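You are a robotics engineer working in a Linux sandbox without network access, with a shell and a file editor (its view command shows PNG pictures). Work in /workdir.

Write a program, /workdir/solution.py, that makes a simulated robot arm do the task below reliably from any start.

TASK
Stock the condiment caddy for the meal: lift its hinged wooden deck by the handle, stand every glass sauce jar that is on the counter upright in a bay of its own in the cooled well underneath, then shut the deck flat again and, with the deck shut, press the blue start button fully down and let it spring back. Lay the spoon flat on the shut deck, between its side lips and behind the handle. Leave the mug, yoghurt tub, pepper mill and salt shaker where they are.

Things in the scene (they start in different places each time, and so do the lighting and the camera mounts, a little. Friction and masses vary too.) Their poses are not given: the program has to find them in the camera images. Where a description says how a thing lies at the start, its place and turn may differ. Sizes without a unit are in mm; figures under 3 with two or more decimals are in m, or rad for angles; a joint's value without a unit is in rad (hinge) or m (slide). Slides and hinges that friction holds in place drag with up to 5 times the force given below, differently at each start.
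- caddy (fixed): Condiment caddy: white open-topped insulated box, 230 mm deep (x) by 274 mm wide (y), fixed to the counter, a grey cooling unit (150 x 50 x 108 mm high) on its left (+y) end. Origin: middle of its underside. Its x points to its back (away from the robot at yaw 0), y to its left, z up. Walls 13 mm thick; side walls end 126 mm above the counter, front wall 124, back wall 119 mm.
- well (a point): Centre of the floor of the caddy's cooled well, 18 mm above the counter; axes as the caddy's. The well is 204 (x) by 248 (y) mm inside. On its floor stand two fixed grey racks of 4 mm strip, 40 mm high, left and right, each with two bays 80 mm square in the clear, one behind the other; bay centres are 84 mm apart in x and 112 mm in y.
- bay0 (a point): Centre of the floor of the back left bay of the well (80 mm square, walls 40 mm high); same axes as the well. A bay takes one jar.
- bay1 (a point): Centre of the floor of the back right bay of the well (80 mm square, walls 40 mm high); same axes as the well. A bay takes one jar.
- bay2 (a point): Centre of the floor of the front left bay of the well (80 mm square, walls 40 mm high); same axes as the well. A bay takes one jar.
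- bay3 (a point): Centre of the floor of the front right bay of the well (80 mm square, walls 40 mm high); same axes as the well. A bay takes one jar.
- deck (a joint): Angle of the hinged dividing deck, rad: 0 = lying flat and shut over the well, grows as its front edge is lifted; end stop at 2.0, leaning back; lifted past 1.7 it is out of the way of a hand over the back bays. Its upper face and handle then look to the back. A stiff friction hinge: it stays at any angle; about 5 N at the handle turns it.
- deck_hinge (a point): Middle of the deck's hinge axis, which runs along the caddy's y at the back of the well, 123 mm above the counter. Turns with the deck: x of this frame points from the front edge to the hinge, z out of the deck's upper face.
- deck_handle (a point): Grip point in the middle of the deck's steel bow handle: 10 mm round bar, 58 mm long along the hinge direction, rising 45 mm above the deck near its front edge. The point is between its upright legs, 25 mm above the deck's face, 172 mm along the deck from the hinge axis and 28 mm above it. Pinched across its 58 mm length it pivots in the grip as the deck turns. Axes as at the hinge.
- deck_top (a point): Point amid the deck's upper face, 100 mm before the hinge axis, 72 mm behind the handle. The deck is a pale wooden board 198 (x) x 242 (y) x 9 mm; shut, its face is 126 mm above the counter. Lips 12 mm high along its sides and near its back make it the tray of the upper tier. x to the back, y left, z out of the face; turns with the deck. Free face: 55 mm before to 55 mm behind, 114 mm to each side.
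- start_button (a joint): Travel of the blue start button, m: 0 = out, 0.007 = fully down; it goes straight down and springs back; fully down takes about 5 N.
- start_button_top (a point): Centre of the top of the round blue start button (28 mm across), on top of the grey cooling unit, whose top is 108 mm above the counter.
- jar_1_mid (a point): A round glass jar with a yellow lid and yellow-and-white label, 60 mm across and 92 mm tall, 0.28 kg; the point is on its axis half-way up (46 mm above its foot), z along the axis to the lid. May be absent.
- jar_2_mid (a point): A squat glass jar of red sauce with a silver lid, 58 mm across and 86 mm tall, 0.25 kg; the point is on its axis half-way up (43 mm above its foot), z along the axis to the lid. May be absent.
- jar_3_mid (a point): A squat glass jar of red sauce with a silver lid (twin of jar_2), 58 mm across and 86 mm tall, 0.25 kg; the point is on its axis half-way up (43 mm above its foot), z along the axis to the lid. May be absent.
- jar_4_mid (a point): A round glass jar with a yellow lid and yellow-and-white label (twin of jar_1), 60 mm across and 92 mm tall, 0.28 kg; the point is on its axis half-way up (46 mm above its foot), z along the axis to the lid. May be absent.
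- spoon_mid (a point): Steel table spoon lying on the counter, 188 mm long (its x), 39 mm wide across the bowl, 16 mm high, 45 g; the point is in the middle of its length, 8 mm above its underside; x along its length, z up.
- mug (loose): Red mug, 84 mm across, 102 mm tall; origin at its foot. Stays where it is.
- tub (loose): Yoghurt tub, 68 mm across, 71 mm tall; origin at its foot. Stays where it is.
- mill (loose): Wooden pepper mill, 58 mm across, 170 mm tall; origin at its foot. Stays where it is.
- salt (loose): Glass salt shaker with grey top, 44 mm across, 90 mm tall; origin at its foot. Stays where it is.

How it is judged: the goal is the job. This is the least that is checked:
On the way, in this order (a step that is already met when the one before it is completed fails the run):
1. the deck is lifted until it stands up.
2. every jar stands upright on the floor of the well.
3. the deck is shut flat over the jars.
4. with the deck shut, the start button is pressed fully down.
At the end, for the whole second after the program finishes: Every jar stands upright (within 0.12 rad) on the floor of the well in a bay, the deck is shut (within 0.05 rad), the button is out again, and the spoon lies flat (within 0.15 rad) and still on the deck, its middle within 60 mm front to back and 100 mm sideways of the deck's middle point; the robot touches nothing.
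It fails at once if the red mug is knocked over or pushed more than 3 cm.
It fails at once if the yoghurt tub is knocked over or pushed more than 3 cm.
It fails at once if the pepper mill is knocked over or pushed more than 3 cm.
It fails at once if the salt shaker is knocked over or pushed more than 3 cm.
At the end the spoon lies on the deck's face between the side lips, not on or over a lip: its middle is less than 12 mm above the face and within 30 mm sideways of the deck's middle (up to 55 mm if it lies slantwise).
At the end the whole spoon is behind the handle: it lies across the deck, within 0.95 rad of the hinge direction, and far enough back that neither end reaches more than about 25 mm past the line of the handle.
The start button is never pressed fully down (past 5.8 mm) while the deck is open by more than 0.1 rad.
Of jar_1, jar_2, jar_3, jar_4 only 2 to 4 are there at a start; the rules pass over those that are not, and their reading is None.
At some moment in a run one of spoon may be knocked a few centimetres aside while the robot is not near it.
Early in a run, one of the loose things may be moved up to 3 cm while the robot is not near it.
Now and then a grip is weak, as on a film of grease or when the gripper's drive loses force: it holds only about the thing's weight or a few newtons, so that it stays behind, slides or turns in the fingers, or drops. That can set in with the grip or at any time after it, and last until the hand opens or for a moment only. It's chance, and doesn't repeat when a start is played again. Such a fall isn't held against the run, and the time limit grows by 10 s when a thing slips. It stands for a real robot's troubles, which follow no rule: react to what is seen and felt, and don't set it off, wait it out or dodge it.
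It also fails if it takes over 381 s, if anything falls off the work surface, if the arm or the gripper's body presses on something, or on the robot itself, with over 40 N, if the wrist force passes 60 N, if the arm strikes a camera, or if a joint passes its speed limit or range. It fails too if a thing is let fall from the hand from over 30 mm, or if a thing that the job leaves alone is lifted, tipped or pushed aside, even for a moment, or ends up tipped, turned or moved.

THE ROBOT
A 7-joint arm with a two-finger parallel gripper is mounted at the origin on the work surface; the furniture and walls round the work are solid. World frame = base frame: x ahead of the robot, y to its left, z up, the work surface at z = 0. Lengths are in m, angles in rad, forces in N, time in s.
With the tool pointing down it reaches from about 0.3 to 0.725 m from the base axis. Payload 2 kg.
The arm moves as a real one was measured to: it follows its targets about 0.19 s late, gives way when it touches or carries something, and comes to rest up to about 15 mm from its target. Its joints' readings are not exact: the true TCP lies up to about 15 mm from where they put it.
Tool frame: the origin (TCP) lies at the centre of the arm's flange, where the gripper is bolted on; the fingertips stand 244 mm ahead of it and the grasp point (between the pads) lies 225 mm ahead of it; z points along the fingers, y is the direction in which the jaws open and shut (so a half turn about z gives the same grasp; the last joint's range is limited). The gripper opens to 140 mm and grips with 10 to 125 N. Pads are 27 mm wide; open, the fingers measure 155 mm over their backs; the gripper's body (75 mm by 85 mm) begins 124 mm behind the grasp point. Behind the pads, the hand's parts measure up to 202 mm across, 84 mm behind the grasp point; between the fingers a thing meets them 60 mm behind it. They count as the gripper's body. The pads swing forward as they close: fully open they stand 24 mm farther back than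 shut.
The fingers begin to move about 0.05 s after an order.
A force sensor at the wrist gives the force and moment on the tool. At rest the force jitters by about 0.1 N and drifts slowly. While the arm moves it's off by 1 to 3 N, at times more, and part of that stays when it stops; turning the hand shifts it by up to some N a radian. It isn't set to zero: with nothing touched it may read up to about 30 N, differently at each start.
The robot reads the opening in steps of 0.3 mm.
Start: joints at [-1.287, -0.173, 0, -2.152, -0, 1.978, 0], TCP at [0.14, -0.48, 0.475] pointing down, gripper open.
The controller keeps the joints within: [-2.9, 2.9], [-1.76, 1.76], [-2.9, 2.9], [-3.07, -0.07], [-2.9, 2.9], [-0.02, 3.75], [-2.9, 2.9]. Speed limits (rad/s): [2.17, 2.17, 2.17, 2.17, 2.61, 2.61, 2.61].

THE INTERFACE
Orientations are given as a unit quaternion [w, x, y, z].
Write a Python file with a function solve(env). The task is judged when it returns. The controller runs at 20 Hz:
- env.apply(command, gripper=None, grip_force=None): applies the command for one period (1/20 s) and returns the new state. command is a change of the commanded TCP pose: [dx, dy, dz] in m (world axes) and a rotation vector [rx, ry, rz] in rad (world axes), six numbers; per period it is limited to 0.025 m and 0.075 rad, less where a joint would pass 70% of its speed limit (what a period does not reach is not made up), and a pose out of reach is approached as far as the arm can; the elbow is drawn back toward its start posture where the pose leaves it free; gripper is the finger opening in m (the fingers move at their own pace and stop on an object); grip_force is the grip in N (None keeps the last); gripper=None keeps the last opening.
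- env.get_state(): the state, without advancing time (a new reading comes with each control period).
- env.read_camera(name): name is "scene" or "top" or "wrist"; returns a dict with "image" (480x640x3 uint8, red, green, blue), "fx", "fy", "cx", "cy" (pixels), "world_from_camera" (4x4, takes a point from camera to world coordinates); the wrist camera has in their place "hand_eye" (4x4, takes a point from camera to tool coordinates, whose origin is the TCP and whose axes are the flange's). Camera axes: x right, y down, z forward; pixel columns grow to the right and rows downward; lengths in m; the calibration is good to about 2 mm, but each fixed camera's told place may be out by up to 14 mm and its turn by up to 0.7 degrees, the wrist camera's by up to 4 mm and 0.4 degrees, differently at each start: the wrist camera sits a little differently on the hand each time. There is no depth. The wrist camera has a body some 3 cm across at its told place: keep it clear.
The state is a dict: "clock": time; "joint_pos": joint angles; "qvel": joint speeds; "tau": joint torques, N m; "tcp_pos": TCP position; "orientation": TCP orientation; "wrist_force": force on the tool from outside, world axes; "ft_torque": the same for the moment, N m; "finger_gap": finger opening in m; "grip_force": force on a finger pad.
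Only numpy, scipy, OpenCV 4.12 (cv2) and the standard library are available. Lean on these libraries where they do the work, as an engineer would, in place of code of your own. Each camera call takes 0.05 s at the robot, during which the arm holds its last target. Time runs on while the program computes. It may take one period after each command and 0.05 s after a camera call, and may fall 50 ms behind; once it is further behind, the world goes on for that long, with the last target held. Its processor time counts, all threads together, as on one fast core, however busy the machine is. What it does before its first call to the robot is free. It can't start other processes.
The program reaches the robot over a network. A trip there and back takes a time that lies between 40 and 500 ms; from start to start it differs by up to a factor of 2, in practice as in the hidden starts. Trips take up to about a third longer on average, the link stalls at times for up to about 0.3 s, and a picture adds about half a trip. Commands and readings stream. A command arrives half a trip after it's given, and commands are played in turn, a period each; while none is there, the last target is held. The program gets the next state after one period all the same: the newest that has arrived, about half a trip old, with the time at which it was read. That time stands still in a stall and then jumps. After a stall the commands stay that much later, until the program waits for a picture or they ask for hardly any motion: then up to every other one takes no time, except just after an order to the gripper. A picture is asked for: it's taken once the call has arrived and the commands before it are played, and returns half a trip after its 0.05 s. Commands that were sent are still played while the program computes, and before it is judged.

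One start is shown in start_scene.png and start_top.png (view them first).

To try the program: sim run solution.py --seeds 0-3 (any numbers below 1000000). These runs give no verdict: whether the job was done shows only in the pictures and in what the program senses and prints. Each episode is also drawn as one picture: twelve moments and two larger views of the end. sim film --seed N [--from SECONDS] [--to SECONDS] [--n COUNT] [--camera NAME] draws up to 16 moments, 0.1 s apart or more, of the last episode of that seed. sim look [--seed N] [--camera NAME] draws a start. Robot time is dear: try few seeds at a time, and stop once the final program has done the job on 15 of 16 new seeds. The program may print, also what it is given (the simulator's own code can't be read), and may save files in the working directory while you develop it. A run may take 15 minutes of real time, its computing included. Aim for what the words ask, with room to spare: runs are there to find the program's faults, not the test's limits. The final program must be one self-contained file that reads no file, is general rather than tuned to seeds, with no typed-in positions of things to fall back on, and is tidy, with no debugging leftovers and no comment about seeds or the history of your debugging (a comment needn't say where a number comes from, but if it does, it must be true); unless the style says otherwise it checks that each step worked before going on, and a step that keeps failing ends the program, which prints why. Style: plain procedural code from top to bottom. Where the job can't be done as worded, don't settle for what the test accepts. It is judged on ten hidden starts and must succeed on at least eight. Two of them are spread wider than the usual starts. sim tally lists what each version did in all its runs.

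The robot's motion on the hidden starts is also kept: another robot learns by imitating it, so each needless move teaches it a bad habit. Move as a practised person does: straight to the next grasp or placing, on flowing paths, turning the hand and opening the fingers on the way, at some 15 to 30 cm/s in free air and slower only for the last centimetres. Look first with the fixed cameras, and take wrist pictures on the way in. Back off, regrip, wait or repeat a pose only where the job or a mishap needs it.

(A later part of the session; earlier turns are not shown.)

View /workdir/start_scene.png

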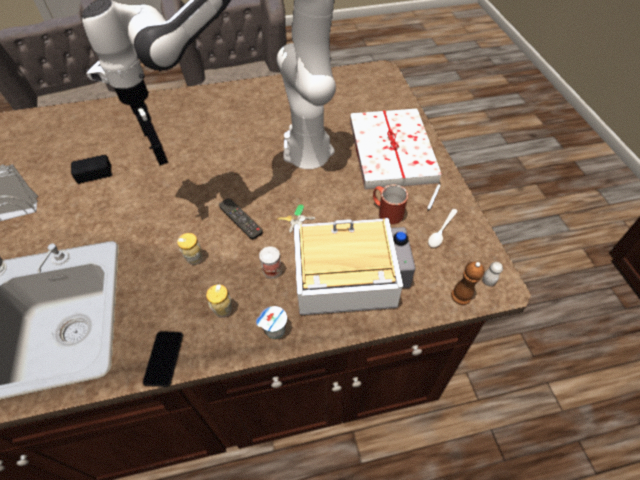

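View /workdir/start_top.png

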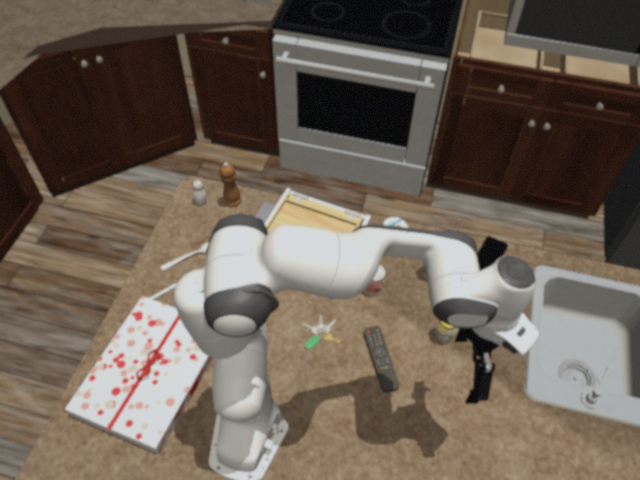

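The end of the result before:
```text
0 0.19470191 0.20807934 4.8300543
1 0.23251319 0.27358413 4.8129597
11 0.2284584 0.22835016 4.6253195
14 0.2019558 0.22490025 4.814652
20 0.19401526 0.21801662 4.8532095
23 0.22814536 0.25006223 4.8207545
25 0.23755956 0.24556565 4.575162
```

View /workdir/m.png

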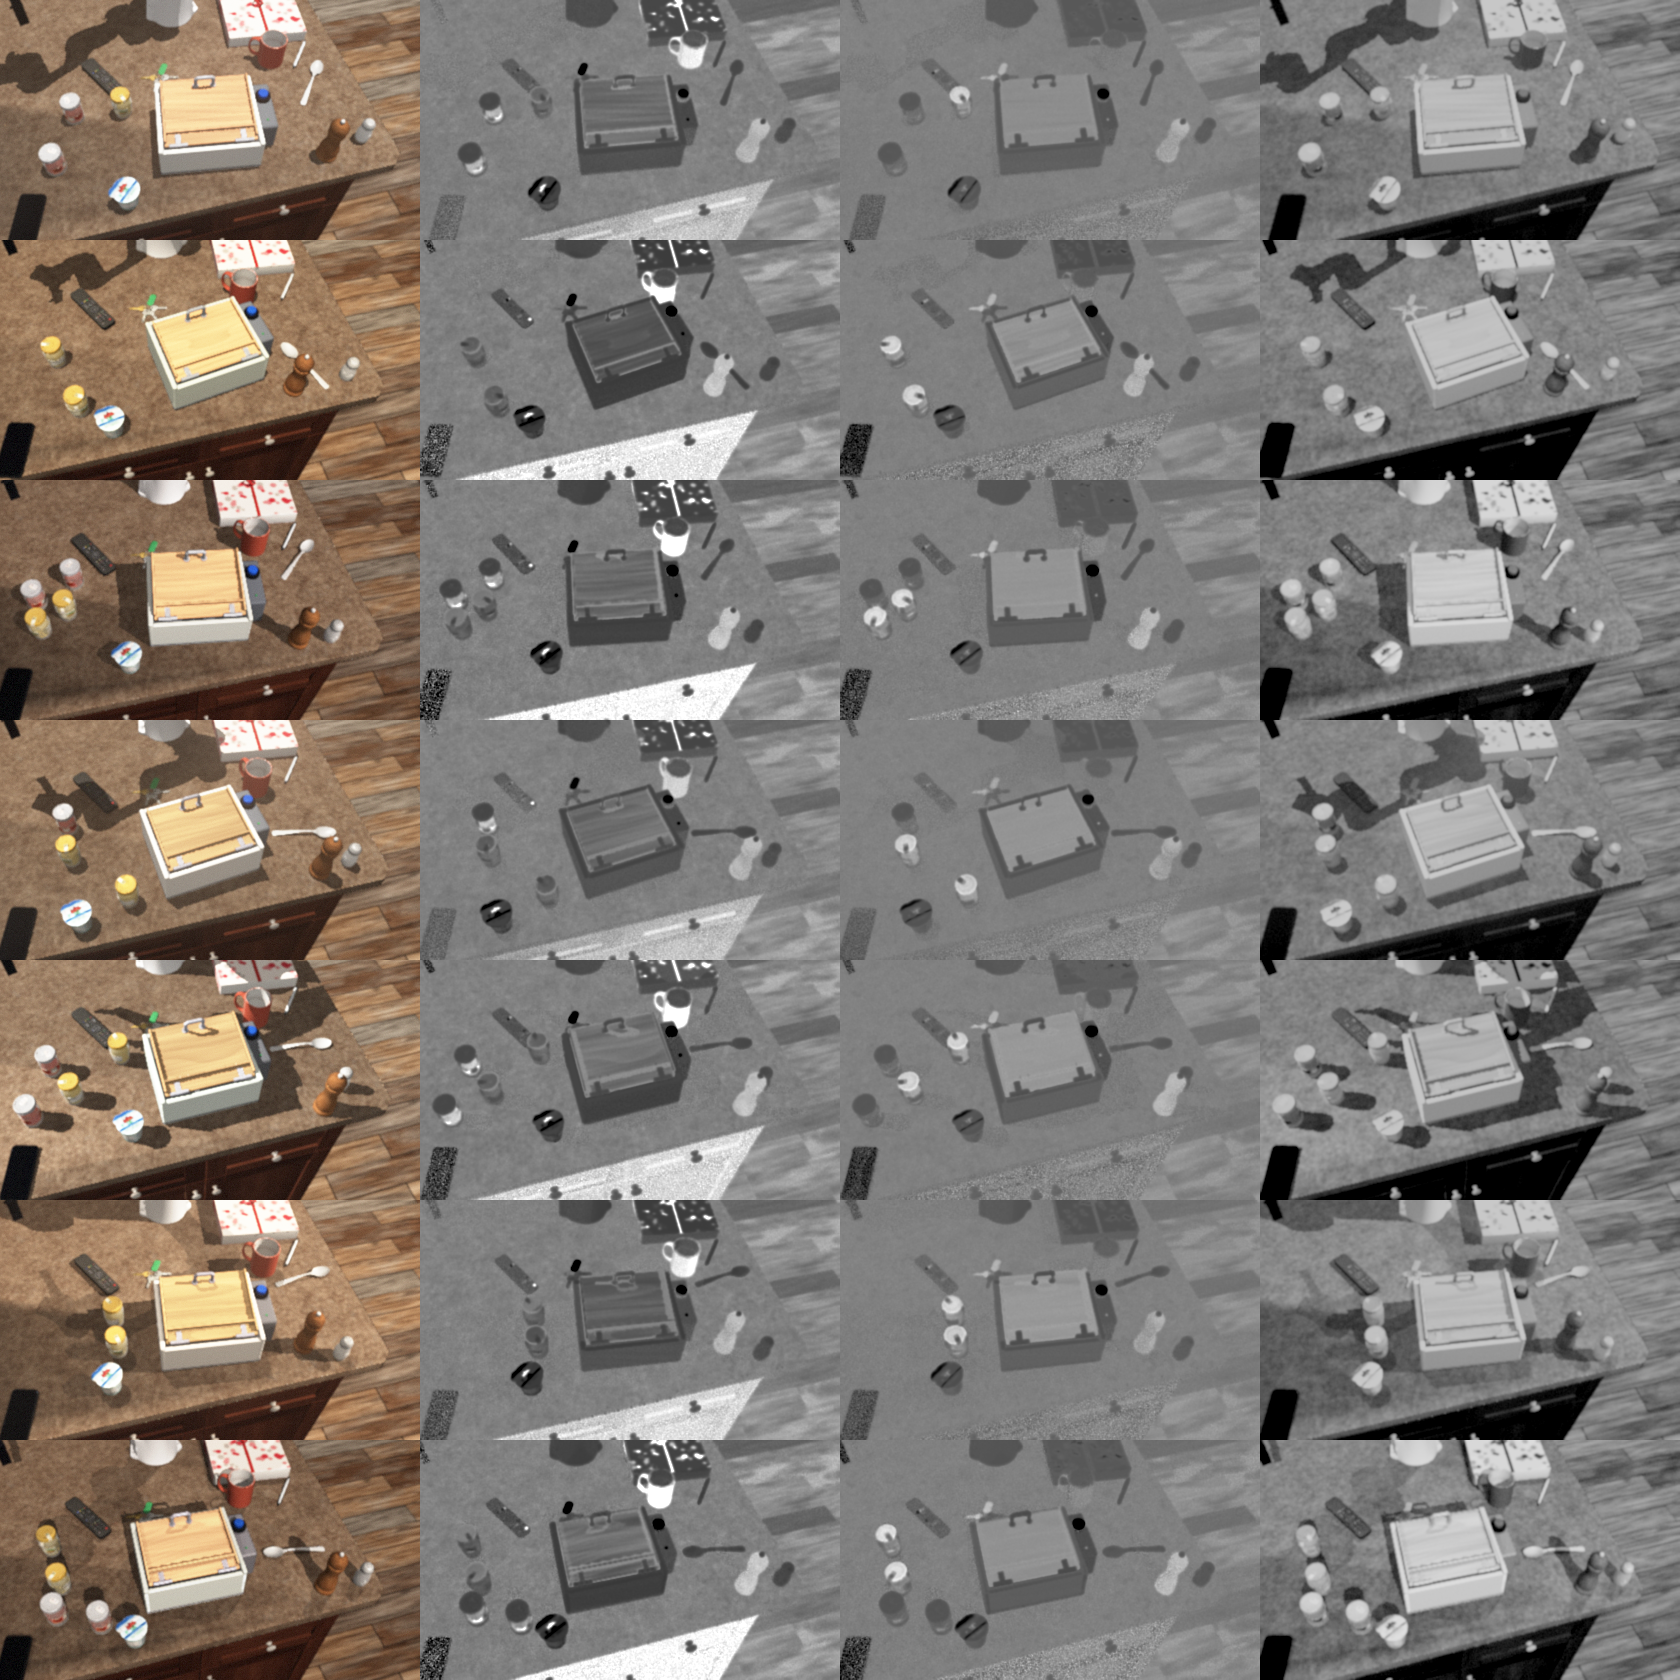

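```bash
cd /workdir; cat > ex1.py <<'E'
import numpy as np, cv2, pickle, time
from scipy.spatial.transform import Rotation as Rot
def quat(s): w,x,y,z=s['orientation']; return Rot.from_quat([x,y,z,w])
def down(yaw): return Rot.from_euler('z',yaw)*Rot.from_euler('x',np.pi)
def solve(env):
    log=[];pics=[]
    s=env.get_state(); C={'p':s['tcp_pos'].copy(),'R':quat(s)}
    def step(p,R,g=None,f=None):
        s=env.apply(np.r_[p-C['p'],(R*C['R'].inv()).as_rotvec()],g,f); C['p']=p.copy();C['R']=R
        log.append((p.copy(),R.as_matrix(),s,g)); return s
    def move(gp,R,v=0.25,g=None):
        p=np.array(gp)-R.apply([0,0,0.225]);p0=C['p'].copy();R0=C['R'];rv=(R*R0.inv()).as_rotvec()
        n=int(max(np.linalg.norm(p-p0)/v*1.5,np.linalg.norm(rv)*1.5,0.4)*20)
        for i in range(1,n+1):
            u=i/n;u=u*u*(3-2*u); step(p0+(p-p0)*u,Rot.from_rotvec(rv*u)*R0,g)
    def hold(n,g=None,f=None):
        for i in range(n): s=step(C['p'],C['R'],g,f)
        return s
    def pic(n,tag):
        s0=env.get_state();c=env.read_camera(n);c['s0']=s0;c['s']=env.get_state();c['tag']=tag;c['i']=len(log);pics.append(c);return c
    c=pic('scene','start');pic('wrist','start')
    r=0.002;X,Y=np.meshgrid(np.arange(0.2,0.8,r),np.arange(-0.2,0.4,r),indexing='ij')
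    P=np.stack([X,Y,X*0+.126,X*0+1],-1)@np.linalg.inv(c['world_from_camera']).T
    im=cv2.remap(c['image'],(c['fx']*P[...,0]/P[...,2]+c['cx']).astype('f4'),(c['fy']*P[...,1]/P[...,2]+c['cy']).astype('f4'),1)
    f=np.log(cv2.GaussianBlur(im.astype('f4'),(0,0),1)+4);B=f[...,1]-f[...,2]
    m=(B>np.median(B)+0.08).astype('u1');n,l,st,_=cv2.connectedComponentsWithStats(m);k=1+st[1:,4].argmax()
    (a,b),(w,h),an=cv2.minAreaRect(np.argwhere(l==k).astype('f4'))
    yaw=(np.radians(an)+np.pi/4)%(np.pi/2)-np.pi/4;o=np.array([0.2+a*r,-0.2+b*r,0]);print(o,yaw,w*r,h*r)
    W=lambda *p:o+Rot.from_euler('z',yaw).apply(p)
    move(W(-0.072,0,0.25),down(yaw),g=0.09);pic('wrist','h0');hold(10);pic('wrist','h1');pic('top','h1')
    move(W(-0.072,0,0.20),down(yaw));hold(10);pic('wrist','h2');pic('scene','h2')
    move(W(0,0,0.175),down(yaw),g=0.0);s=hold(16);pic('wrist','closed');f0=s['wrist_force']
    for i in range(80):
        s=step(C['p']-[0,0,0.001],C['R'])
        if s['wrist_force'][2]-f0[2]>5:break
    hold(15)
    move(W(0,0,0.20),down(yaw))
    move(W(-0.045,0.162,0.20),down(yaw));hold(10);pic('wrist','button')
    move([0.5,0.38,0.24],down(yaw+0.6),g=0.04);hold(10);pic('wrist','spoon');pic('scene','spoon')
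    move([0.5,-0.2,0.22],down(yaw),g=0.06);hold(10);pic('wrist','jars');pic('top','jars')
    pickle.dump((log,pics,o,yaw),open(f'/workdir/d/ex{o[0]:.4f}.pkl','wb'))
E
sim run ex1.py --seeds 1-2; ls d
```

```text
seed 1: ran (22.88 s)
  peaks (forces smoothed over 0.04 s; joint_speed as a share of its limit): {'wrist_N': 12.89, 'joint_speed': 0.28}
  printed:
    [0.54563708 0.01767126 0.        ] 0.13824298609844 0.1969033660888672 0.24149990844726563
seed 2: ran (22.25 s)
  peaks (forces smoothed over 0.04 s; joint_speed as a share of its limit): {'wrist_N': 7.66, 'joint_speed': 0.29}
  printed:
    [ 0.52619452 -0.00265207  0.        ] -0.10487701478202904 0.24077500915527345 0.194399658203125
seed 1 drawn, picture: /workdir/pics/film_4_1.png
seed 2 drawn, picture: /workdir/pics/film_4_2.png
2 run
ex0.5262.pkl
ex0.5456.pkl
st1799218178.405.pkl
st1799218178.498.pkl
```

```bash
cd /workdir; cat > t3.py <<'E'
import pickle,cv2,numpy as np
from scipy.spatial.transform import Rotation as Rot
np.set_printoptions(precision=1,suppress=True,linewidth=200)
for k,f in enumerate(('d/ex0.5456.pkl','d/ex0.5262.pkl')):
    log,pics,o,yaw=pickle.load(open(f,'rb'))
    ims=[p['image'][...,::-1] for p in pics]
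    print([(p['tag'],p['i'],round(p['s0']['clock'],3),round(p['s']['clock'],3)) for p in pics])
    cv2.imwrite(f'm{k}.png',np.vstack([np.hstack(ims[i:i+3]) for i in (1,4,7,10)]))
    if k==0:
      for i,(p,R,s,g) in enumerate(log):
        if i%2: continue
        w,x,y,z=s['orientation'];e=(Rot.from_quat([x,y,z,w])*Rot.from_matrix(R).inv()).as_rotvec()
        print(i,round(s['clock'],3),p*1e3,(s['tcp_pos']-p)*1e3,e*1e3,s['wrist_force'],round(s['finger_gap']*1e3,1),round(s['grip_force'],1))
E
python3 t3.py
```

View /workdir/m0.png

```text
[('start', 0, 0.0, 0.242), ('start', 0, 0.242, 0.608), ('h0', 70, 4.108, 4.458), ('h1', 80, 4.967, 5.333), ('h1', 80, 5.333, 5.675), ('h2', 98, 6.575, 6.958), ('h2', 98, 6.958, 7.283), ('closed', 123, 8.533, 8.917), ('button', 223, 13.925, 14.3), ('spoon', 258, 16.05, 16.45), ('spoon', 258, 16.45, 16.808), ('jars', 337, 20.75, 21.125), ('jars', 337, 21.125, 21.492)]
0 0.65 [ 140.3 -479.7  475.9] [-0.2 -0.3  0. ] [-0.  -0.  -0.9] [  2.1 -13.2  -6.1] 140.0 0.0
2 0.758 [ 141.9 -477.4  475.9] [-1.8 -2.6  0. ] [-0.  -0.  -7.6] [  1.8 -13.2  -6.1] 140.0 0.0
4 0.85 [ 145.  -472.9  475.9] [-4.9 -7.1  0. ] [ -0.   -0.  -20.8] [  2.  -13.3  -5.9] 140.0 0.0
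6 0.95 [ 149.5 -466.3  475.8] [ -9.3 -13.7   0. ] [ -0.   -0.  -39.9] [  2.1 -13.4  -6.3] 119.8 0.0
8 1.05 [ 155.3 -457.9  475.8] [-14.6 -22.    0. ] [ -0.1   0.1 -63.6] [  1.6 -13.5  -5.8] 94.8 0.0
10 1.133 [ 162.3 -447.7  475.8] [-20.2 -31.8   0.1] [ -0.3   0.5 -90.6] [  1.5 -13.3  -6.2] 90.1 0.0
12 1.25 [ 170.4 -435.8  475.8] [-24.  -41.8  -0.5] [   0.5    1.8 -115.1] [  2.  -13.5  -5.7] 90.1 0.0
14 1.358 [ 179.6 -422.4  475.8] [-27.2 -50.8  -1.4] [   2.1    3.7 -135.4] [  2.4 -13.7  -5.6] 90.1 0.0
16 1.458 [ 189.7 -407.7  475.7] [-30.4 -58.7  -2. ] [   3.1    6.  -154.1] [  2.7 -12.3  -7.1] 90.1 0.0
18 1.55 [ 200.6 -391.7  475.7] [-34.  -66.1  -2.1] [   2.8    8.4 -173.3] [  2.2 -12.7  -5.9] 90.1 0.0
20 1.65 [ 212.3 -374.6  475.7] [-36.8 -71.8  -1.9] [   1.2   11.2 -188.2] [  1.3 -11.6  -6.5] 90.1 0.0
22 1.75 [ 224.7 -356.6  475.7] [-39.3 -76.6  -1.6] [  -1.4   14.2 -201.5] [  1.9 -12.6  -6.8] 90.1 0.0
24 1.85 [ 237.6 -337.8  475.6] [-41.8 -81.1  -1.2] [  -3.9   15.3 -215.3] [  3.1 -12.4  -3.3] 90.1 0.0
26 1.958 [ 250.9 -318.3  475.6] [-43.1 -83.8  -1.1] [  -5.8   14.7 -223.3] [  2.5 -12.8  -6.4] 90.1 0.0
28 2.05 [ 264.7 -298.2  475.5] [-45.7 -88.4  -1.1] [  -7.6   13.5 -236.9] [  2.2 -12.6  -5.7] 90.1 0.0
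30 2.15 [ 278.7 -277.8  475.5] [-46.8 -90.7  -1.2] [  -9.6   11.9 -244.7] [  3.  -10.7  -6.7] 90.1 0.0
32 2.25 [ 292.9 -257.   475.5] [-47.5 -92.2  -1.2] [ -10.7   10.9 -250.8] [  4.9 -11.9  -7. ] 90.1 0.0
34 2.35 [ 307.2 -236.1  475.4] [-48.1 -92.8  -1.1] [ -11.4   10.1 -255.2] [  2.9 -11.7  -5.2] 90.1 0.0
36 2.45 [ 321.5 -215.2  475.4] [-48.4 -92.8  -1. ] [ -12.3    9.1 -258. ] [  2.6 -13.9  -5.6] 90.1 0.0
38 2.55 [ 335.7 -194.5  475.4] [-48.6 -92.2  -0.8] [ -13.4    7.8 -259.2] [  2.8 -11.5  -7.2] 90.1 0.0
40 2.65 [ 349.8 -174.   475.3] [-48.6 -91.1  -0.7] [ -14.5    6.2 -258.8] [  3.6 -11.5  -4.7] 90.1 0.0
42 2.75 [ 363.5 -154.   475.3] [-48.3 -89.4  -0.6] [ -15.8    4.4 -256.8] [  2.9 -12.5  -3.9] 90.1 0.0
44 2.85 [ 376.9 -134.5  475.3] [-47.8 -87.1  -0.5] [ -17.     2.2 -253.1] [  3.8 -12.1  -5.9] 90.1 0.0
46 2.942 [ 389.8 -115.6  475.2] [-48.2 -86.1  -0.6] [ -17.6    0.8 -252.8] [  2.  -12.4  -5. ] 90.1 0.0
48 3.05 [402.1 -97.6 475.2] [-47.3 -80.6  -1.5] [ -17.6    1.2 -241.2] [  3.  -13.5  -7.3] 90.1 0.0
50 3.142 [413.8 -80.5 475.2] [-49.2 -77.8  -2.2] [ -18.5    1.8 -237.9] [  2.9 -11.3  -5.8] 90.1 0.0
52 3.25 [424.8 -64.6 475.1] [-49.7 -70.9  -2. ] [ -21.3    1.2 -223.4] [ 3.7 -9.7 -7.8] 90.1 0.0
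54 3.35 [434.9 -49.8 475.1] [-49.8 -65.7  -1. ] [ -23.8   -0.3 -211.7] [  1.2 -12.2  -6.9] 90.1 0.0
56 3.45 [444.  -36.5 475.1] [-48.6 -60.6   0. ] [ -24.9   -0.9 -198.4] [  2.8 -10.5  -4.8] 90.1 0.0
58 3.55 [452.2 -24.6 475.1] [-46.3 -55.5   0.6] [ -23.3   -0.4 -183.7] [  2.4 -10.2  -7.1] 90.1 0.0
60 3.65 [459.2 -14.4 475. ] [-43.1 -49.9   0.9] [ -19.3    1.  -167.6] [  3.1 -10.6  -8. ] 90.1 0.0
62 3.75 [465.   -5.9 475. ] [-39.  -43.9   0.9] [ -13.9    2.1 -150. ] [  5.2 -10.2  -6.2] 90.1 0.0
64 3.858 [469.5   0.6 475. ] [-33.5 -36.3   0.8] [  -7.     2.2 -128. ] [  2.4 -10.3  -6.9] 90.1 0.0
66 3.95 [472.5   5.1 475. ] [-28.9 -30.1   0.6] [  -0.5    2.3 -110.3] [  1.2 -10.9  -8.8] 90.1 0.0
68 4.058 [474.1   7.5 475. ] [-22.6 -21.6   0.4] [  5.5   3.  -85.3] [ 3.7 -9.7 -6. ] 90.1 0.0
70 4.5 [474.3   7.7 475. ] [-4.8  1.1 -0.8] [  8.5   8.1 -14.7] [  3.  -10.2  -5.6] 90.1 0.0
72 4.6 [474.3   7.7 475. ] [-3.9  0.9 -1. ] [  9.1   8.7 -13.5] [  3.2 -10.7  -6.2] 90.1 0.0
74 4.717 [474.3   7.7 475. ] [-3.6  0.3 -1.1] [  9.4   8.8 -14.2] [  2.8 -10.7  -6.2] 90.1 0.0
76 4.808 [474.3   7.7 475. ] [-3.6  0.  -1. ] [  9.2   8.7 -14.4] [  2.7 -10.5  -6. ] 90.1 0.0
78 4.917 [474.3   7.7 475. ] [-3.7 -0.1 -0.8] [  9.1   8.4 -13.1] [  2.8 -10.6  -6.2] 90.1 0.0
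80 5.725 [474.3   7.7 472.9] [-3.8 -0.4  1.5] [11.1  9.  -3.2] [  2.7 -10.5  -5.7] 90.1 0.0
82 5.817 [474.3   7.7 459.2] [-3.8 -0.4 15.2] [11.1  9.  -3.2] [  2.7 -10.4  -5.8] 90.1 0.0
84 5.925 [474.3   7.7 440.8] [-3.8 -0.4 33.5] [11.1  9.  -3.2] [  2.6 -10.5  -5.9] 90.1 0.0
86 6.025 [474.3   7.7 427.1] [-3.7 -0.5 47.1] [11.   9.1 -2.9] [  2.4 -10.6  -5.7] 90.1 0.0
88 6.133 [474.3   7.7 425. ] [-2.3 -0.5 46.8] [11.4  5.6 -1.1] [ 3.1 -9.9 -4.7] 90.1 0.0
90 6.225 [474.3   7.7 425. ] [-0.6 -0.8 38.2] [11.9  0.7  1. ] [ 2.6 -9.2 -4.5] 90.1 0.0
92 6.325 [474.3   7.7 425. ] [ 0.5 -1.1 23.2] [12.9  1.7  3.6] [  2.1 -10.7  -7. ] 90.1 0.0
94 6.425 [474.3   7.7 425. ] [ 1.1 -1.5  8.4] [14.2  8.2  6.3] [ 4.  -9.4 -6.8] 90.1 0.0
96 6.5 [474.3   7.7 425. ] [ 1.3 -1.7  1.6] [15.3 14.   7.8] [  3.3 -11.2  -7.8] 90.1 0.0
98 7.333 [476.8   8.1 424.1] [-0.8 -1.6  0.3] [16.4 15.3  9.7] [  3.1 -10.3  -6.1] 90.1 0.0
100 7.433 [492.8  10.3 418.5] [-16.8  -3.9   5.9] [16.4 15.3  9.6] [  3.3 -10.2  -5.7] 90.1 0.0
102 7.533 [515.9  13.5 410.4] [-39.9  -7.1  14. ] [16.4 15.3  9.6] [  3.1 -10.3  -6.3] 90.1 0.0
104 7.642 [536.6  16.4 403.2] [-60.5 -10.   21.4] [15.7 14.1  9.5] [  2.5 -10.7  -6. ] 65.7 0.0
106 7.708 [545.6  17.7 400. ] [-68.5 -10.9  24.4] [13.8  9.9  9.2] [  2.2 -10.8  -5.6] 49.0 0.0
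108 7.842 [545.6  17.7 400. ] [-58.2  -8.2  22.1] [ 7.8 -2.4  9.3] [ 0.3 -9.3 -4.7] 15.5 0.0
110 7.933 [545.6  17.7 400. ] [-43.7  -5.1  18.2] [ 6.1 -7.5 10. ] [  2.5 -11.4  -4.5] 0.3 0.0
112 8.025 [545.6  17.7 400. ] [-27.8  -2.5  12.2] [ 8.  -6.  10.4] [ 2.8 -8.3 -5.2] 0.0 0.0
114 8.133 [545.6  17.7 400. ] [-13.3  -1.3   4.2] [12.4  1.9 10.2] [ 4.4 -9.9 -6.3] 0.0 0.0
116 8.242 [545.6  17.7 400. ] [-5.7 -1.7 -1.4] [15.6  9.1  9.7] [ 3.  -9.9 -7.1] 0.0 0.0
118 8.342 [545.6  17.7 400. ] [-3.1 -2.2 -3.1] [16.6 10.9  9.3] [  3.3 -11.1  -6.5] 0.0 0.0
120 8.417 [545.6  17.7 400. ] [-2.6 -2.3 -2.8] [16.6 10.   9.3] [  2.5 -10.7  -5.4] 0.0 0.0
122 8.533 [545.6  17.7 400. ] [-2.1 -1.9 -1.9] [16.5  8.   9.6] [  2.4 -10.5  -5.8] 0.0 0.0
124 9.017 [545.6  17.7 398. ] [-1.9 -1.4  0.4] [15.9  7.2  9.9] [  2.5 -10.5  -6. ] 0.0 0.0
126 9.117 [545.6  17.7 396. ] [-1.9 -1.4  2.4] [15.9  7.2  9.9] [  2.5 -10.5  -5.9] 0.0 0.0
128 9.217 [545.6  17.7 394. ] [-1.9 -1.4  4.4] [15.9  7.2  9.9] [  2.6 -10.5  -5.8] 0.0 0.0
130 9.308 [545.6  17.7 392. ] [-1.9 -1.5  6.4] [15.9  7.2  9.9] [  2.5 -10.3  -5.9] 0.0 0.0
132 9.408 [545.6  17.7 390. ] [-1.8 -1.6  8.4] [15.8  7.3  9.7] [  2.5 -10.3  -5.7] 0.0 0.0
134 9.517 [545.6  17.7 388. ] [-1.8 -1.6  9.9] [15.8  8.1  9.6] [  2.4 -10.4  -5.6] 0.0 0.0
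136 9.617 [545.6  17.7 386. ] [-1.6 -1.6 10.8] [15.9 10.1  9.5] [  2.4 -10.3  -5.5] 0.0 0.0
138 9.725 [545.6  17.7 384. ] [-1.1 -1.6 11. ] [16.2 11.1  9.5] [  3.1 -10.7  -5.9] 0.0 0.0
140 9.825 [545.6  17.7 382. ] [-0.5 -1.6 11.1] [16.3 11.6  9.5] [  2.7 -10.4  -5.4] 0.0 0.0
142 9.917 [545.6  17.7 380. ] [ 0.1 -1.6 11.3] [16.5 12.   9.4] [  2.2 -10.4  -6.2] 0.0 0.0
144 10.017 [545.6  17.7 378. ] [ 0.7 -1.6 11.4] [16.6 12.2  9.4] [  2.7 -10.2  -6.4] 0.0 0.0
146 10.108 [545.6  17.7 376. ] [ 1.  -1.6 11.5] [16.7 12.3  9.4] [  2.8 -10.5  -5.5] 0.0 0.0
148 10.217 [545.6  17.7 374. ] [ 1.2 -1.6 11.3] [16.8 12.5  9.3] [  3.4 -11.   -5.8] 0.0 0.0
150 10.3 [545.6  17.7 372. ] [ 1.2 -1.6 11.6] [16.7 12.5  9.3] [  3.6 -11.   -6. ] 0.0 0.0
152 10.417 [545.6  17.7 370. ] [ 1.2 -1.6 11.3] [16.7 12.6  9.3] [  2.9 -10.5  -6.1] 0.0 0.0
154 10.517 [545.6  17.7 368. ] [ 1.2 -1.6 11.3] [16.7 12.6  9.3] [  3.2 -10.9  -5.9] 0.0 0.0
156 10.608 [545.6  17.7 366. ] [ 1.2 -1.5 11.5] [16.7 12.5  9.3] [  3.5 -10.4  -6.4] 0.0 0.0
158 10.717 [545.6  17.7 364. ] [ 1.3 -1.6 11.4] [16.7 12.5  9.2] [  2.  -10.8  -2.3] -0.0 2.6
160 10.817 [545.6  17.7 362. ] [ 1.3 -1.5 13.1] [16.4 12.6  9.1] [  2.1 -10.5  -2.9] -0.0 1.6
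162 10.917 [545.6  17.7 360. ] [ 1.3 -1.5 15. ] [16.2 12.6  9. ] [  2.  -10.5  -2.2] -0.0 1.9
164 11.008 [545.6  17.7 358. ] [ 1.1 -1.4 16.7] [16.1 12.2  8.9] [  1.6 -10.6  -2. ] -0.0 2.0
166 11.092 [545.6  17.7 356. ] [ 0.9 -1.4 18. ] [15.9 11.4  8.8] [  1.4 -10.7  -1.5] -0.0 2.2
168 11.217 [545.6  17.7 354. ] [ 0.5 -1.3 18.7] [15.7  9.8  8.9] [  1.6 -10.2  -1. ] -0.0 2.3
170 11.317 [545.6  17.7 353. ] [ 0.4 -1.3 19.3] [15.5  9.3  8.9] [ -0.3 -10.5   2.6] -0.0 4.2
172 11.408 [545.6  17.7 353. ] [ 0.4 -1.3 19.3] [15.4  9.3  8.8] [ -0.2 -10.7   2.6] -0.0 4.5
174 11.5 [545.6  17.7 353. ] [ 0.3 -1.3 19.3] [15.2  9.4  8.7] [ -0.3 -10.6   3.8] -0.0 5.0
176 11.608 [545.6  17.7 353. ] [ 0.3 -1.2 19.3] [15.1  9.3  8.7] [ -0.9 -10.6   5. ] -0.0 5.6
178 11.717 [545.6  17.7 353. ] [ 0.3 -1.2 19.2] [14.9  9.3  8.7] [ -0.7 -10.8   5.2] -0.0 5.7
180 11.808 [545.6  17.7 353. ] [ 0.3 -1.2 19.2] [14.8  9.3  8.7] [ -0.9 -10.6   5.2] -0.0 5.8
182 11.917 [545.6  17.7 353. ] [ 0.3 -1.1 19.2] [14.7  9.3  8.8] [ -1.1 -10.6   5.5] -0.0 5.9
184 12.017 [545.6  17.7 353. ] [ 0.3 -1.1 19.2] [14.6  9.3  8.8] [ -0.9 -10.7   5.9] -0.0 5.9
186 12.125 [545.6  17.7 364.2] [ 0.3 -1.1  8. ] [14.4  9.3  8.9] [ -0.7 -10.8   5.8] -0.0 6.0
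188 12.217 [545.6  17.7 389. ] [  0.3  -1.  -16.8] [14.3  9.3  8.9] [ -0.8 -10.6   6. ] -0.0 6.1
190 12.317 [545.6  17.7 413.8] [  0.3  -1.  -41.5] [14.2  9.3  9. ] [ -1.  -10.6   6.2] -0.0 6.2
192 12.417 [545.6  17.7 425. ] [  0.3  -1.  -52.6] [14.1  9.   9. ] [  0.1 -10.9   1.1] -0.0 3.5
194 12.517 [543.8  22.  425. ] [  2.4  -5.2 -51.6] [14.   7.   9.2] [  1.8 -10.4  -6. ] -0.0 0.0
196 12.608 [538.7  33.7 425. ] [  9.2 -17.  -44.9] [13.9  1.3  9.1] [  2.7 -10.1  -7.6] -0.0 0.0
198 12.708 [531.2  51.  425. ] [ 18.5 -34.4 -28.6] [13.4 -1.1  9.1] [  2.4 -11.6  -4.3] -0.0 0.0
200 12.817 [522.1  72.  425. ] [ 27.9 -55.  -10.3] [ 12.7 -10.6   9.8] [  3.9 -10.9  -4.2] -0.0 0.0
202 12.917 [512.2  94.8 425. ] [ 35.8 -74.4  -1.8] [ 12.3 -16.5   9.8] [  3.5 -11.4  -4.1] -0.0 0.0
204 13.017 [502.3 117.6 425. ] [ 43.5 -88.    0.5] [ 12.2 -16.    9.4] [  2.4 -12.8  -4.8] 0.0 0.0
206 13.117 [493.2 138.6 425. ] [ 48.4 -92.4  -0.9] [ 11.9 -11.5  10.3] [ 3.1 -9.9 -4.9] -0.0 0.0
208 13.225 [485.7 155.9 425. ] [ 48.4 -85.3  -3.2] [10.5 -4.4 12.7] [  5.2 -11.2  -5.5] -0.0 0.0
210 13.317 [480.6 167.6 425. ] [ 45.1 -73.9  -4.2] [ 8.4 -0.2 15.2] [ 4.6 -8.7 -6.7] -0.0 0.0
212 13.408 [478.7 171.9 425. ] [ 37.5 -55.3  -4.1] [ 5.7  1.5 17.5] [  2.6 -10.8  -7.2] -0.0 0.0
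214 13.508 [478.7 171.9 425. ] [ 27.  -32.9  -3.3] [ 2.7  1.4 19.4] [ 2.3 -9.8 -6. ] -0.0 0.0
216 13.625 [478.7 171.9 425. ] [ 16.5 -12.3  -2.4] [-0.2  0.4 20.6] [ 2.8 -9.7 -6. ] -0.0 0.0
218 13.717 [478.7 171.9 425. ] [10.7 -1.9 -1.9] [-1.8 -0.2 20.8] [ 1.6 -9.4 -6.7] -0.0 0.0
220 13.817 [478.7 171.9 425. ] [ 7.6  2.7 -1.7] [-2.5 -0.5 20.2] [  3.1 -10.1  -6.8] -0.0 0.0
222 13.925 [478.7 171.9 425. ] [ 7.   2.7 -1.8] [-2.8 -0.3 18.5] [ 2.6 -9.9 -6.5] -0.0 0.0
224 14.4 [479.1 175.7 425.7] [ 7.4 -3.8 -2.7] [-1.6  0.6  2.2] [  2.7 -10.2  -6. ] -0.0 0.0
226 14.5 [480.2 186.2 427.7] [  6.3 -14.1  -4.7] [ -1.6   0.6 -27.6] [  2.5 -10.   -6.4] -0.0 0.0
228 14.6 [481.8 202.1 430.8] [  4.6 -30.   -7.8] [ -1.6   0.5 -73.4] [  2.7 -10.3  -6.2] 7.9 0.0
230 14.708 [483.9 222.2 434.7] [  2.3 -49.4 -11.6] [  -1.5    0.5 -129.9] [  2.9 -10.6  -6.1] 34.8 0.0
232 14.8 [486.2 245.2 439.1] [ -1.2 -69.1 -16. ] [  -1.5    0.4 -189.5] [  3.4 -11.5  -6.3] 40.1 0.0
234 14.9 [488.7 269.7 443.8] [ -6.  -85.4 -19.3] [  -0.1   -2.3 -241.5] [  2.9 -12.3  -6.4] 40.1 0.0
236 15.008 [491.3 294.6 448.6] [-10.8 -94.7 -19.5] [   5.5  -11.2 -271. ] [  2.5 -12.8  -5.1] 40.1 0.0
238 15.1 [493.7 318.5 453.2] [ -14.2 -100.6  -18.9] [  11.2  -16.9 -290.8] [  1.6 -12.4  -5.4] 40.1 0.0
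240 15.2 [495.9 340.2 457.3] [-16.7 -99.4 -17.2] [  16.7  -18.  -290.7] [  1.6 -11.7  -8.1] 40.1 0.0
242 15.283 [497.8 358.4 460.8] [-18.1 -97.2 -16. ] [  20.3  -17.2 -286.4] [ 1.9 -8.5 -6.5] 40.1 0.0
244 15.408 [499.2 371.7 463.4] [-17.5 -80.  -12.2] [  22.2  -16.4 -237.9] [  3.4 -10.1  -4.7] 40.1 0.0
246 15.5 [499.9 379.  464.8] [-16.2 -65.9  -9.5] [  22.6  -15.4 -197.3] [ 2.8 -9.3 -6.2] 40.1 0.0
248 15.533 [500. 380. 465.] [-15.5 -59.4  -8.4] [  22.6  -15.  -178.9] [ 1.4 -8.5 -5.7] 40.1 0.0
250 15.708 [500. 380. 465.] [-11.  -26.2  -3. ] [ 22.4 -12.7 -84.2] [ 0.9 -9.1 -6.8] 40.1 0.0
252 15.8 [500. 380. 465.] [ -8.5 -14.1  -1.6] [ 22.6 -11.1 -51.8] [ 2.2 -8.7 -7. ] 40.1 0.0
254 15.908 [500. 380. 465.] [-5.9 -5.9 -1.4] [ 22.7  -9.  -29.7] [ 1.9 -8.8 -6.4] 40.1 0.0
256 16.0 [500. 380. 465.] [-4.  -2.9 -1.7] [ 23.1  -7.2 -21.1] [  2.  -10.   -5.8] 40.1 0.0
258 16.85 [500.  379.6 465. ] [-1.1 -2.2 -1.6] [ 18.   -9.4 -13.5] [ 1.5 -9.7 -5.9] 40.1 0.0
260 16.958 [500.  376.8 464.9] [-1.1  0.6 -1.5] [ 17.9  -9.4 -10.6] [ 1.7 -9.8 -5.8] 40.1 0.0
262 17.067 [500.  371.3 464.7] [-1.1  6.  -1.3] [17.9 -9.5 -5. ] [ 1.4 -9.8 -6. ] 40.8 0.0
264 17.158 [500.  363.3 464.4] [-1.  14.  -1.1] [17.7 -9.6  3.2] [ 1.6 -9.4 -5.6] 59.4 0.0
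266 17.258 [500.  353.  464.1] [-0.5 23.7 -0.8] [ 16.7 -10.1  12.9] [ 1.2 -9.9 -6.2] 60.0 0.0
268 17.358 [500.  340.5 463.6] [ 0.7 34.5 -0.6] [ 15.2 -10.7  23.4] [ 1.9 -9.9 -6.9] 60.0 0.0
270 17.45 [500.  326.  463.1] [ 3.  45.9 -0.3] [ 13.3 -11.2  34.2] [ 1.6 -9.  -5.2] 60.0 0.0
272 17.558 [500.  309.7 462.6] [ 6.5 56.2 -0.6] [  9.6 -11.3  43.3] [ 2.3 -8.2 -6.6] 60.0 0.0
274 17.65 [500.  291.7 462. ] [ 8.9 66.4 -1.1] [ 3.7 -9.9 53.4] [ 1.4 -9.8 -6.3] 60.0 0.0
276 17.767 [500.  272.3 461.3] [10.5 72.7 -1.6] [-5.8 -7.2 60.2] [ 1.1 -9.1 -6. ] 60.0 0.0
278 17.867 [500.  251.5 460.6] [11.  79.5 -1.1] [-13.8  -4.3  68. ] [ 3.6 -9.  -5.4] 60.0 0.0
280 17.958 [500.  229.6 459.8] [11.3 86.4 -0.1] [-19.5  -0.3  75.8] [ 2.4 -8.6 -6.8] 60.0 0.0
282 18.058 [500.  206.8 459. ] [11.5 90.7  0.9] [-24.    5.2  81.2] [ 2.9 -8.4 -6. ] 60.0 0.0
284 18.15 [500.  183.1 458.2] [11.8 96.4  1.9] [-26.    8.4  87.9] [ 2.5 -8.8 -6.2] 60.0 0.0
286 18.258 [500.  158.8 457.4] [12.1 98.4  2.3] [-27.1  10.1  90.5] [ 3.5 -8.8 -5.1] 60.0 0.0
288 18.367 [500.  134.  456.5] [12.4 99.1  2.3] [-27.8  11.6  91.9] [  3.2 -10.1  -6.8] 60.0 0.0
290 18.458 [500.  108.9 455.7] [ 12.5 102.6   2.4] [-28.   13.1  96. ] [ 2.1 -9.9 -5.9] 60.0 0.0
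292 18.558 [500.   83.7 454.8] [ 12.5 103.4   2.4] [-27.1  14.9  97.2] [  1.4 -10.3  -5.6] 60.0 0.0
294 18.658 [500.   58.5 453.9] [ 12.3 103.5   2.5] [-25.   16.6  97.5] [  2.4 -10.4  -6.6] 60.0 0.0
296 18.758 [500.   33.6 453.1] [ 11.9 103.    2.6] [-21.8  18.2  96.9] [ 2.3 -9.4 -4.7] 60.0 0.0
298 18.85 [500.    9.  452.2] [ 11.4 104.1   2.7] [-18.1  19.5  97.7] [ 3.3 -8.3 -5.3] 60.0 0.0
300 18.958 [500.  -15.  451.4] [ 10.7 100.2   2.7] [-13.2  20.5  93.3] [ 2.5 -9.7 -6.5] 60.0 0.0
302 19.058 [500.  -38.3 450.6] [ 9.9 98.   2.7] [-8.4 20.9 90.4] [  1.5 -10.6  -7. ] 60.0 0.0
304 19.158 [500.  -60.7 449.8] [ 9.2 95.1  2.6] [-3.7 20.8 86.9] [  0.8 -12.1  -6.9] 60.0 0.0
306 19.258 [500.  -82.1 449.1] [ 8.4 91.7  2.5] [ 0.6 20.3 82.8] [  3.8 -11.6  -6.7] 60.0 0.0
308 19.333 [ 500.  -102.2  448.4] [ 7.9 93.7  2.6] [ 3.5 19.7 84.5] [  2.4 -11.2  -5.7] 60.0 0.0
310 19.467 [ 500.  -120.9  447.7] [ 6.5 81.2  2.6] [ 7.4 17.8 71.2] [  2.  -10.9  -6.1] 60.0 0.0
312 19.55 [ 500.  -138.1  447.1] [ 4.9 79.7  3.1] [ 9.5 15.6 69.6] [  2.8 -10.9  -6.8] 60.0 0.0
314 19.667 [ 500.  -153.5  446.6] [ 2.  70.6  3.7] [11.7 11.8 60. ] [  0.5 -11.3  -5.5] 60.0 0.0
316 19.758 [ 500.  -167.   446.1] [-0.8 66.2  3.8] [12.7  8.7 55.4] [  3.8 -11.5  -5.1] 60.0 0.0
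318 19.858 [ 500.  -178.4  445.7] [-3.5 59.7  3.1] [12.9  6.4 48.6] [  2.4 -11.2  -6.7] 60.0 0.0
320 19.958 [ 500.  -187.6  445.4] [-5.3 52.4  2.5] [11.9  5.6 41.2] [  2.5 -10.2  -5.7] 60.0 0.0
322 20.058 [ 500.  -194.4  445.2] [-6.  44.3  2. ] [ 9.7  5.6 33.1] [  0.5 -10.2  -5.5] 60.0 0.0
324 20.158 [ 500.  -198.6  445. ] [-6.1 35.4  1.7] [ 6.9  6.  24.3] [  2. -10.  -5.] 60.0 0.0
326 20.258 [ 500. -200.  445.] [-5.8 25.6  1.3] [ 3.8  6.6 14.7] [  3.5 -10.   -6.1] 60.0 0.0
328 20.358 [ 500. -200.  445.] [-5.4 16.3  0.8] [0.9 7.4 5.6] [  2.3 -10.4  -5.9] 60.0 0.0
330 20.458 [ 500. -200.  445.] [-5.1  9.1  0.3] [-1.5  8.1 -1.3] [  3.8 -11.   -7.2] 60.0 0.0
332 20.558 [ 500. -200.  445.] [-4.8  4.1 -0.1] [-3.2  8.8 -5.9] [  2.8 -11.4  -5.9] 60.0 0.0
334 20.658 [ 500. -200.  445.] [-4.4  1.8 -0.3] [-4.4  9.4 -7.9] [  2.6 -11.6  -6. ] 60.0 0.0
336 20.75 [ 500. -200.  445.] [-3.9  1.7 -0.4] [-5.2  9.7 -7.8] [  2.7 -11.1  -5.9] 60.0 0.0
[('start', 0, 0.0, 0.233), ('start', 0, 0.233, 0.558), ('h0', 69, 4.008, 4.325), ('h1', 79, 4.833, 5.15), ('h1', 79, 5.15, 5.483), ('h2', 97, 6.383, 6.708), ('h2', 97, 6.708, 7.075), ('closed', 122, 8.317, 8.658), ('button', 213, 13.208, 13.608), ('spoon', 249, 15.417, 15.758), ('spoon', 249, 15.758, 16.092), ('jars', 328, 20.033, 20.533), ('jars', 328, 20.533, 20.858)]
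```

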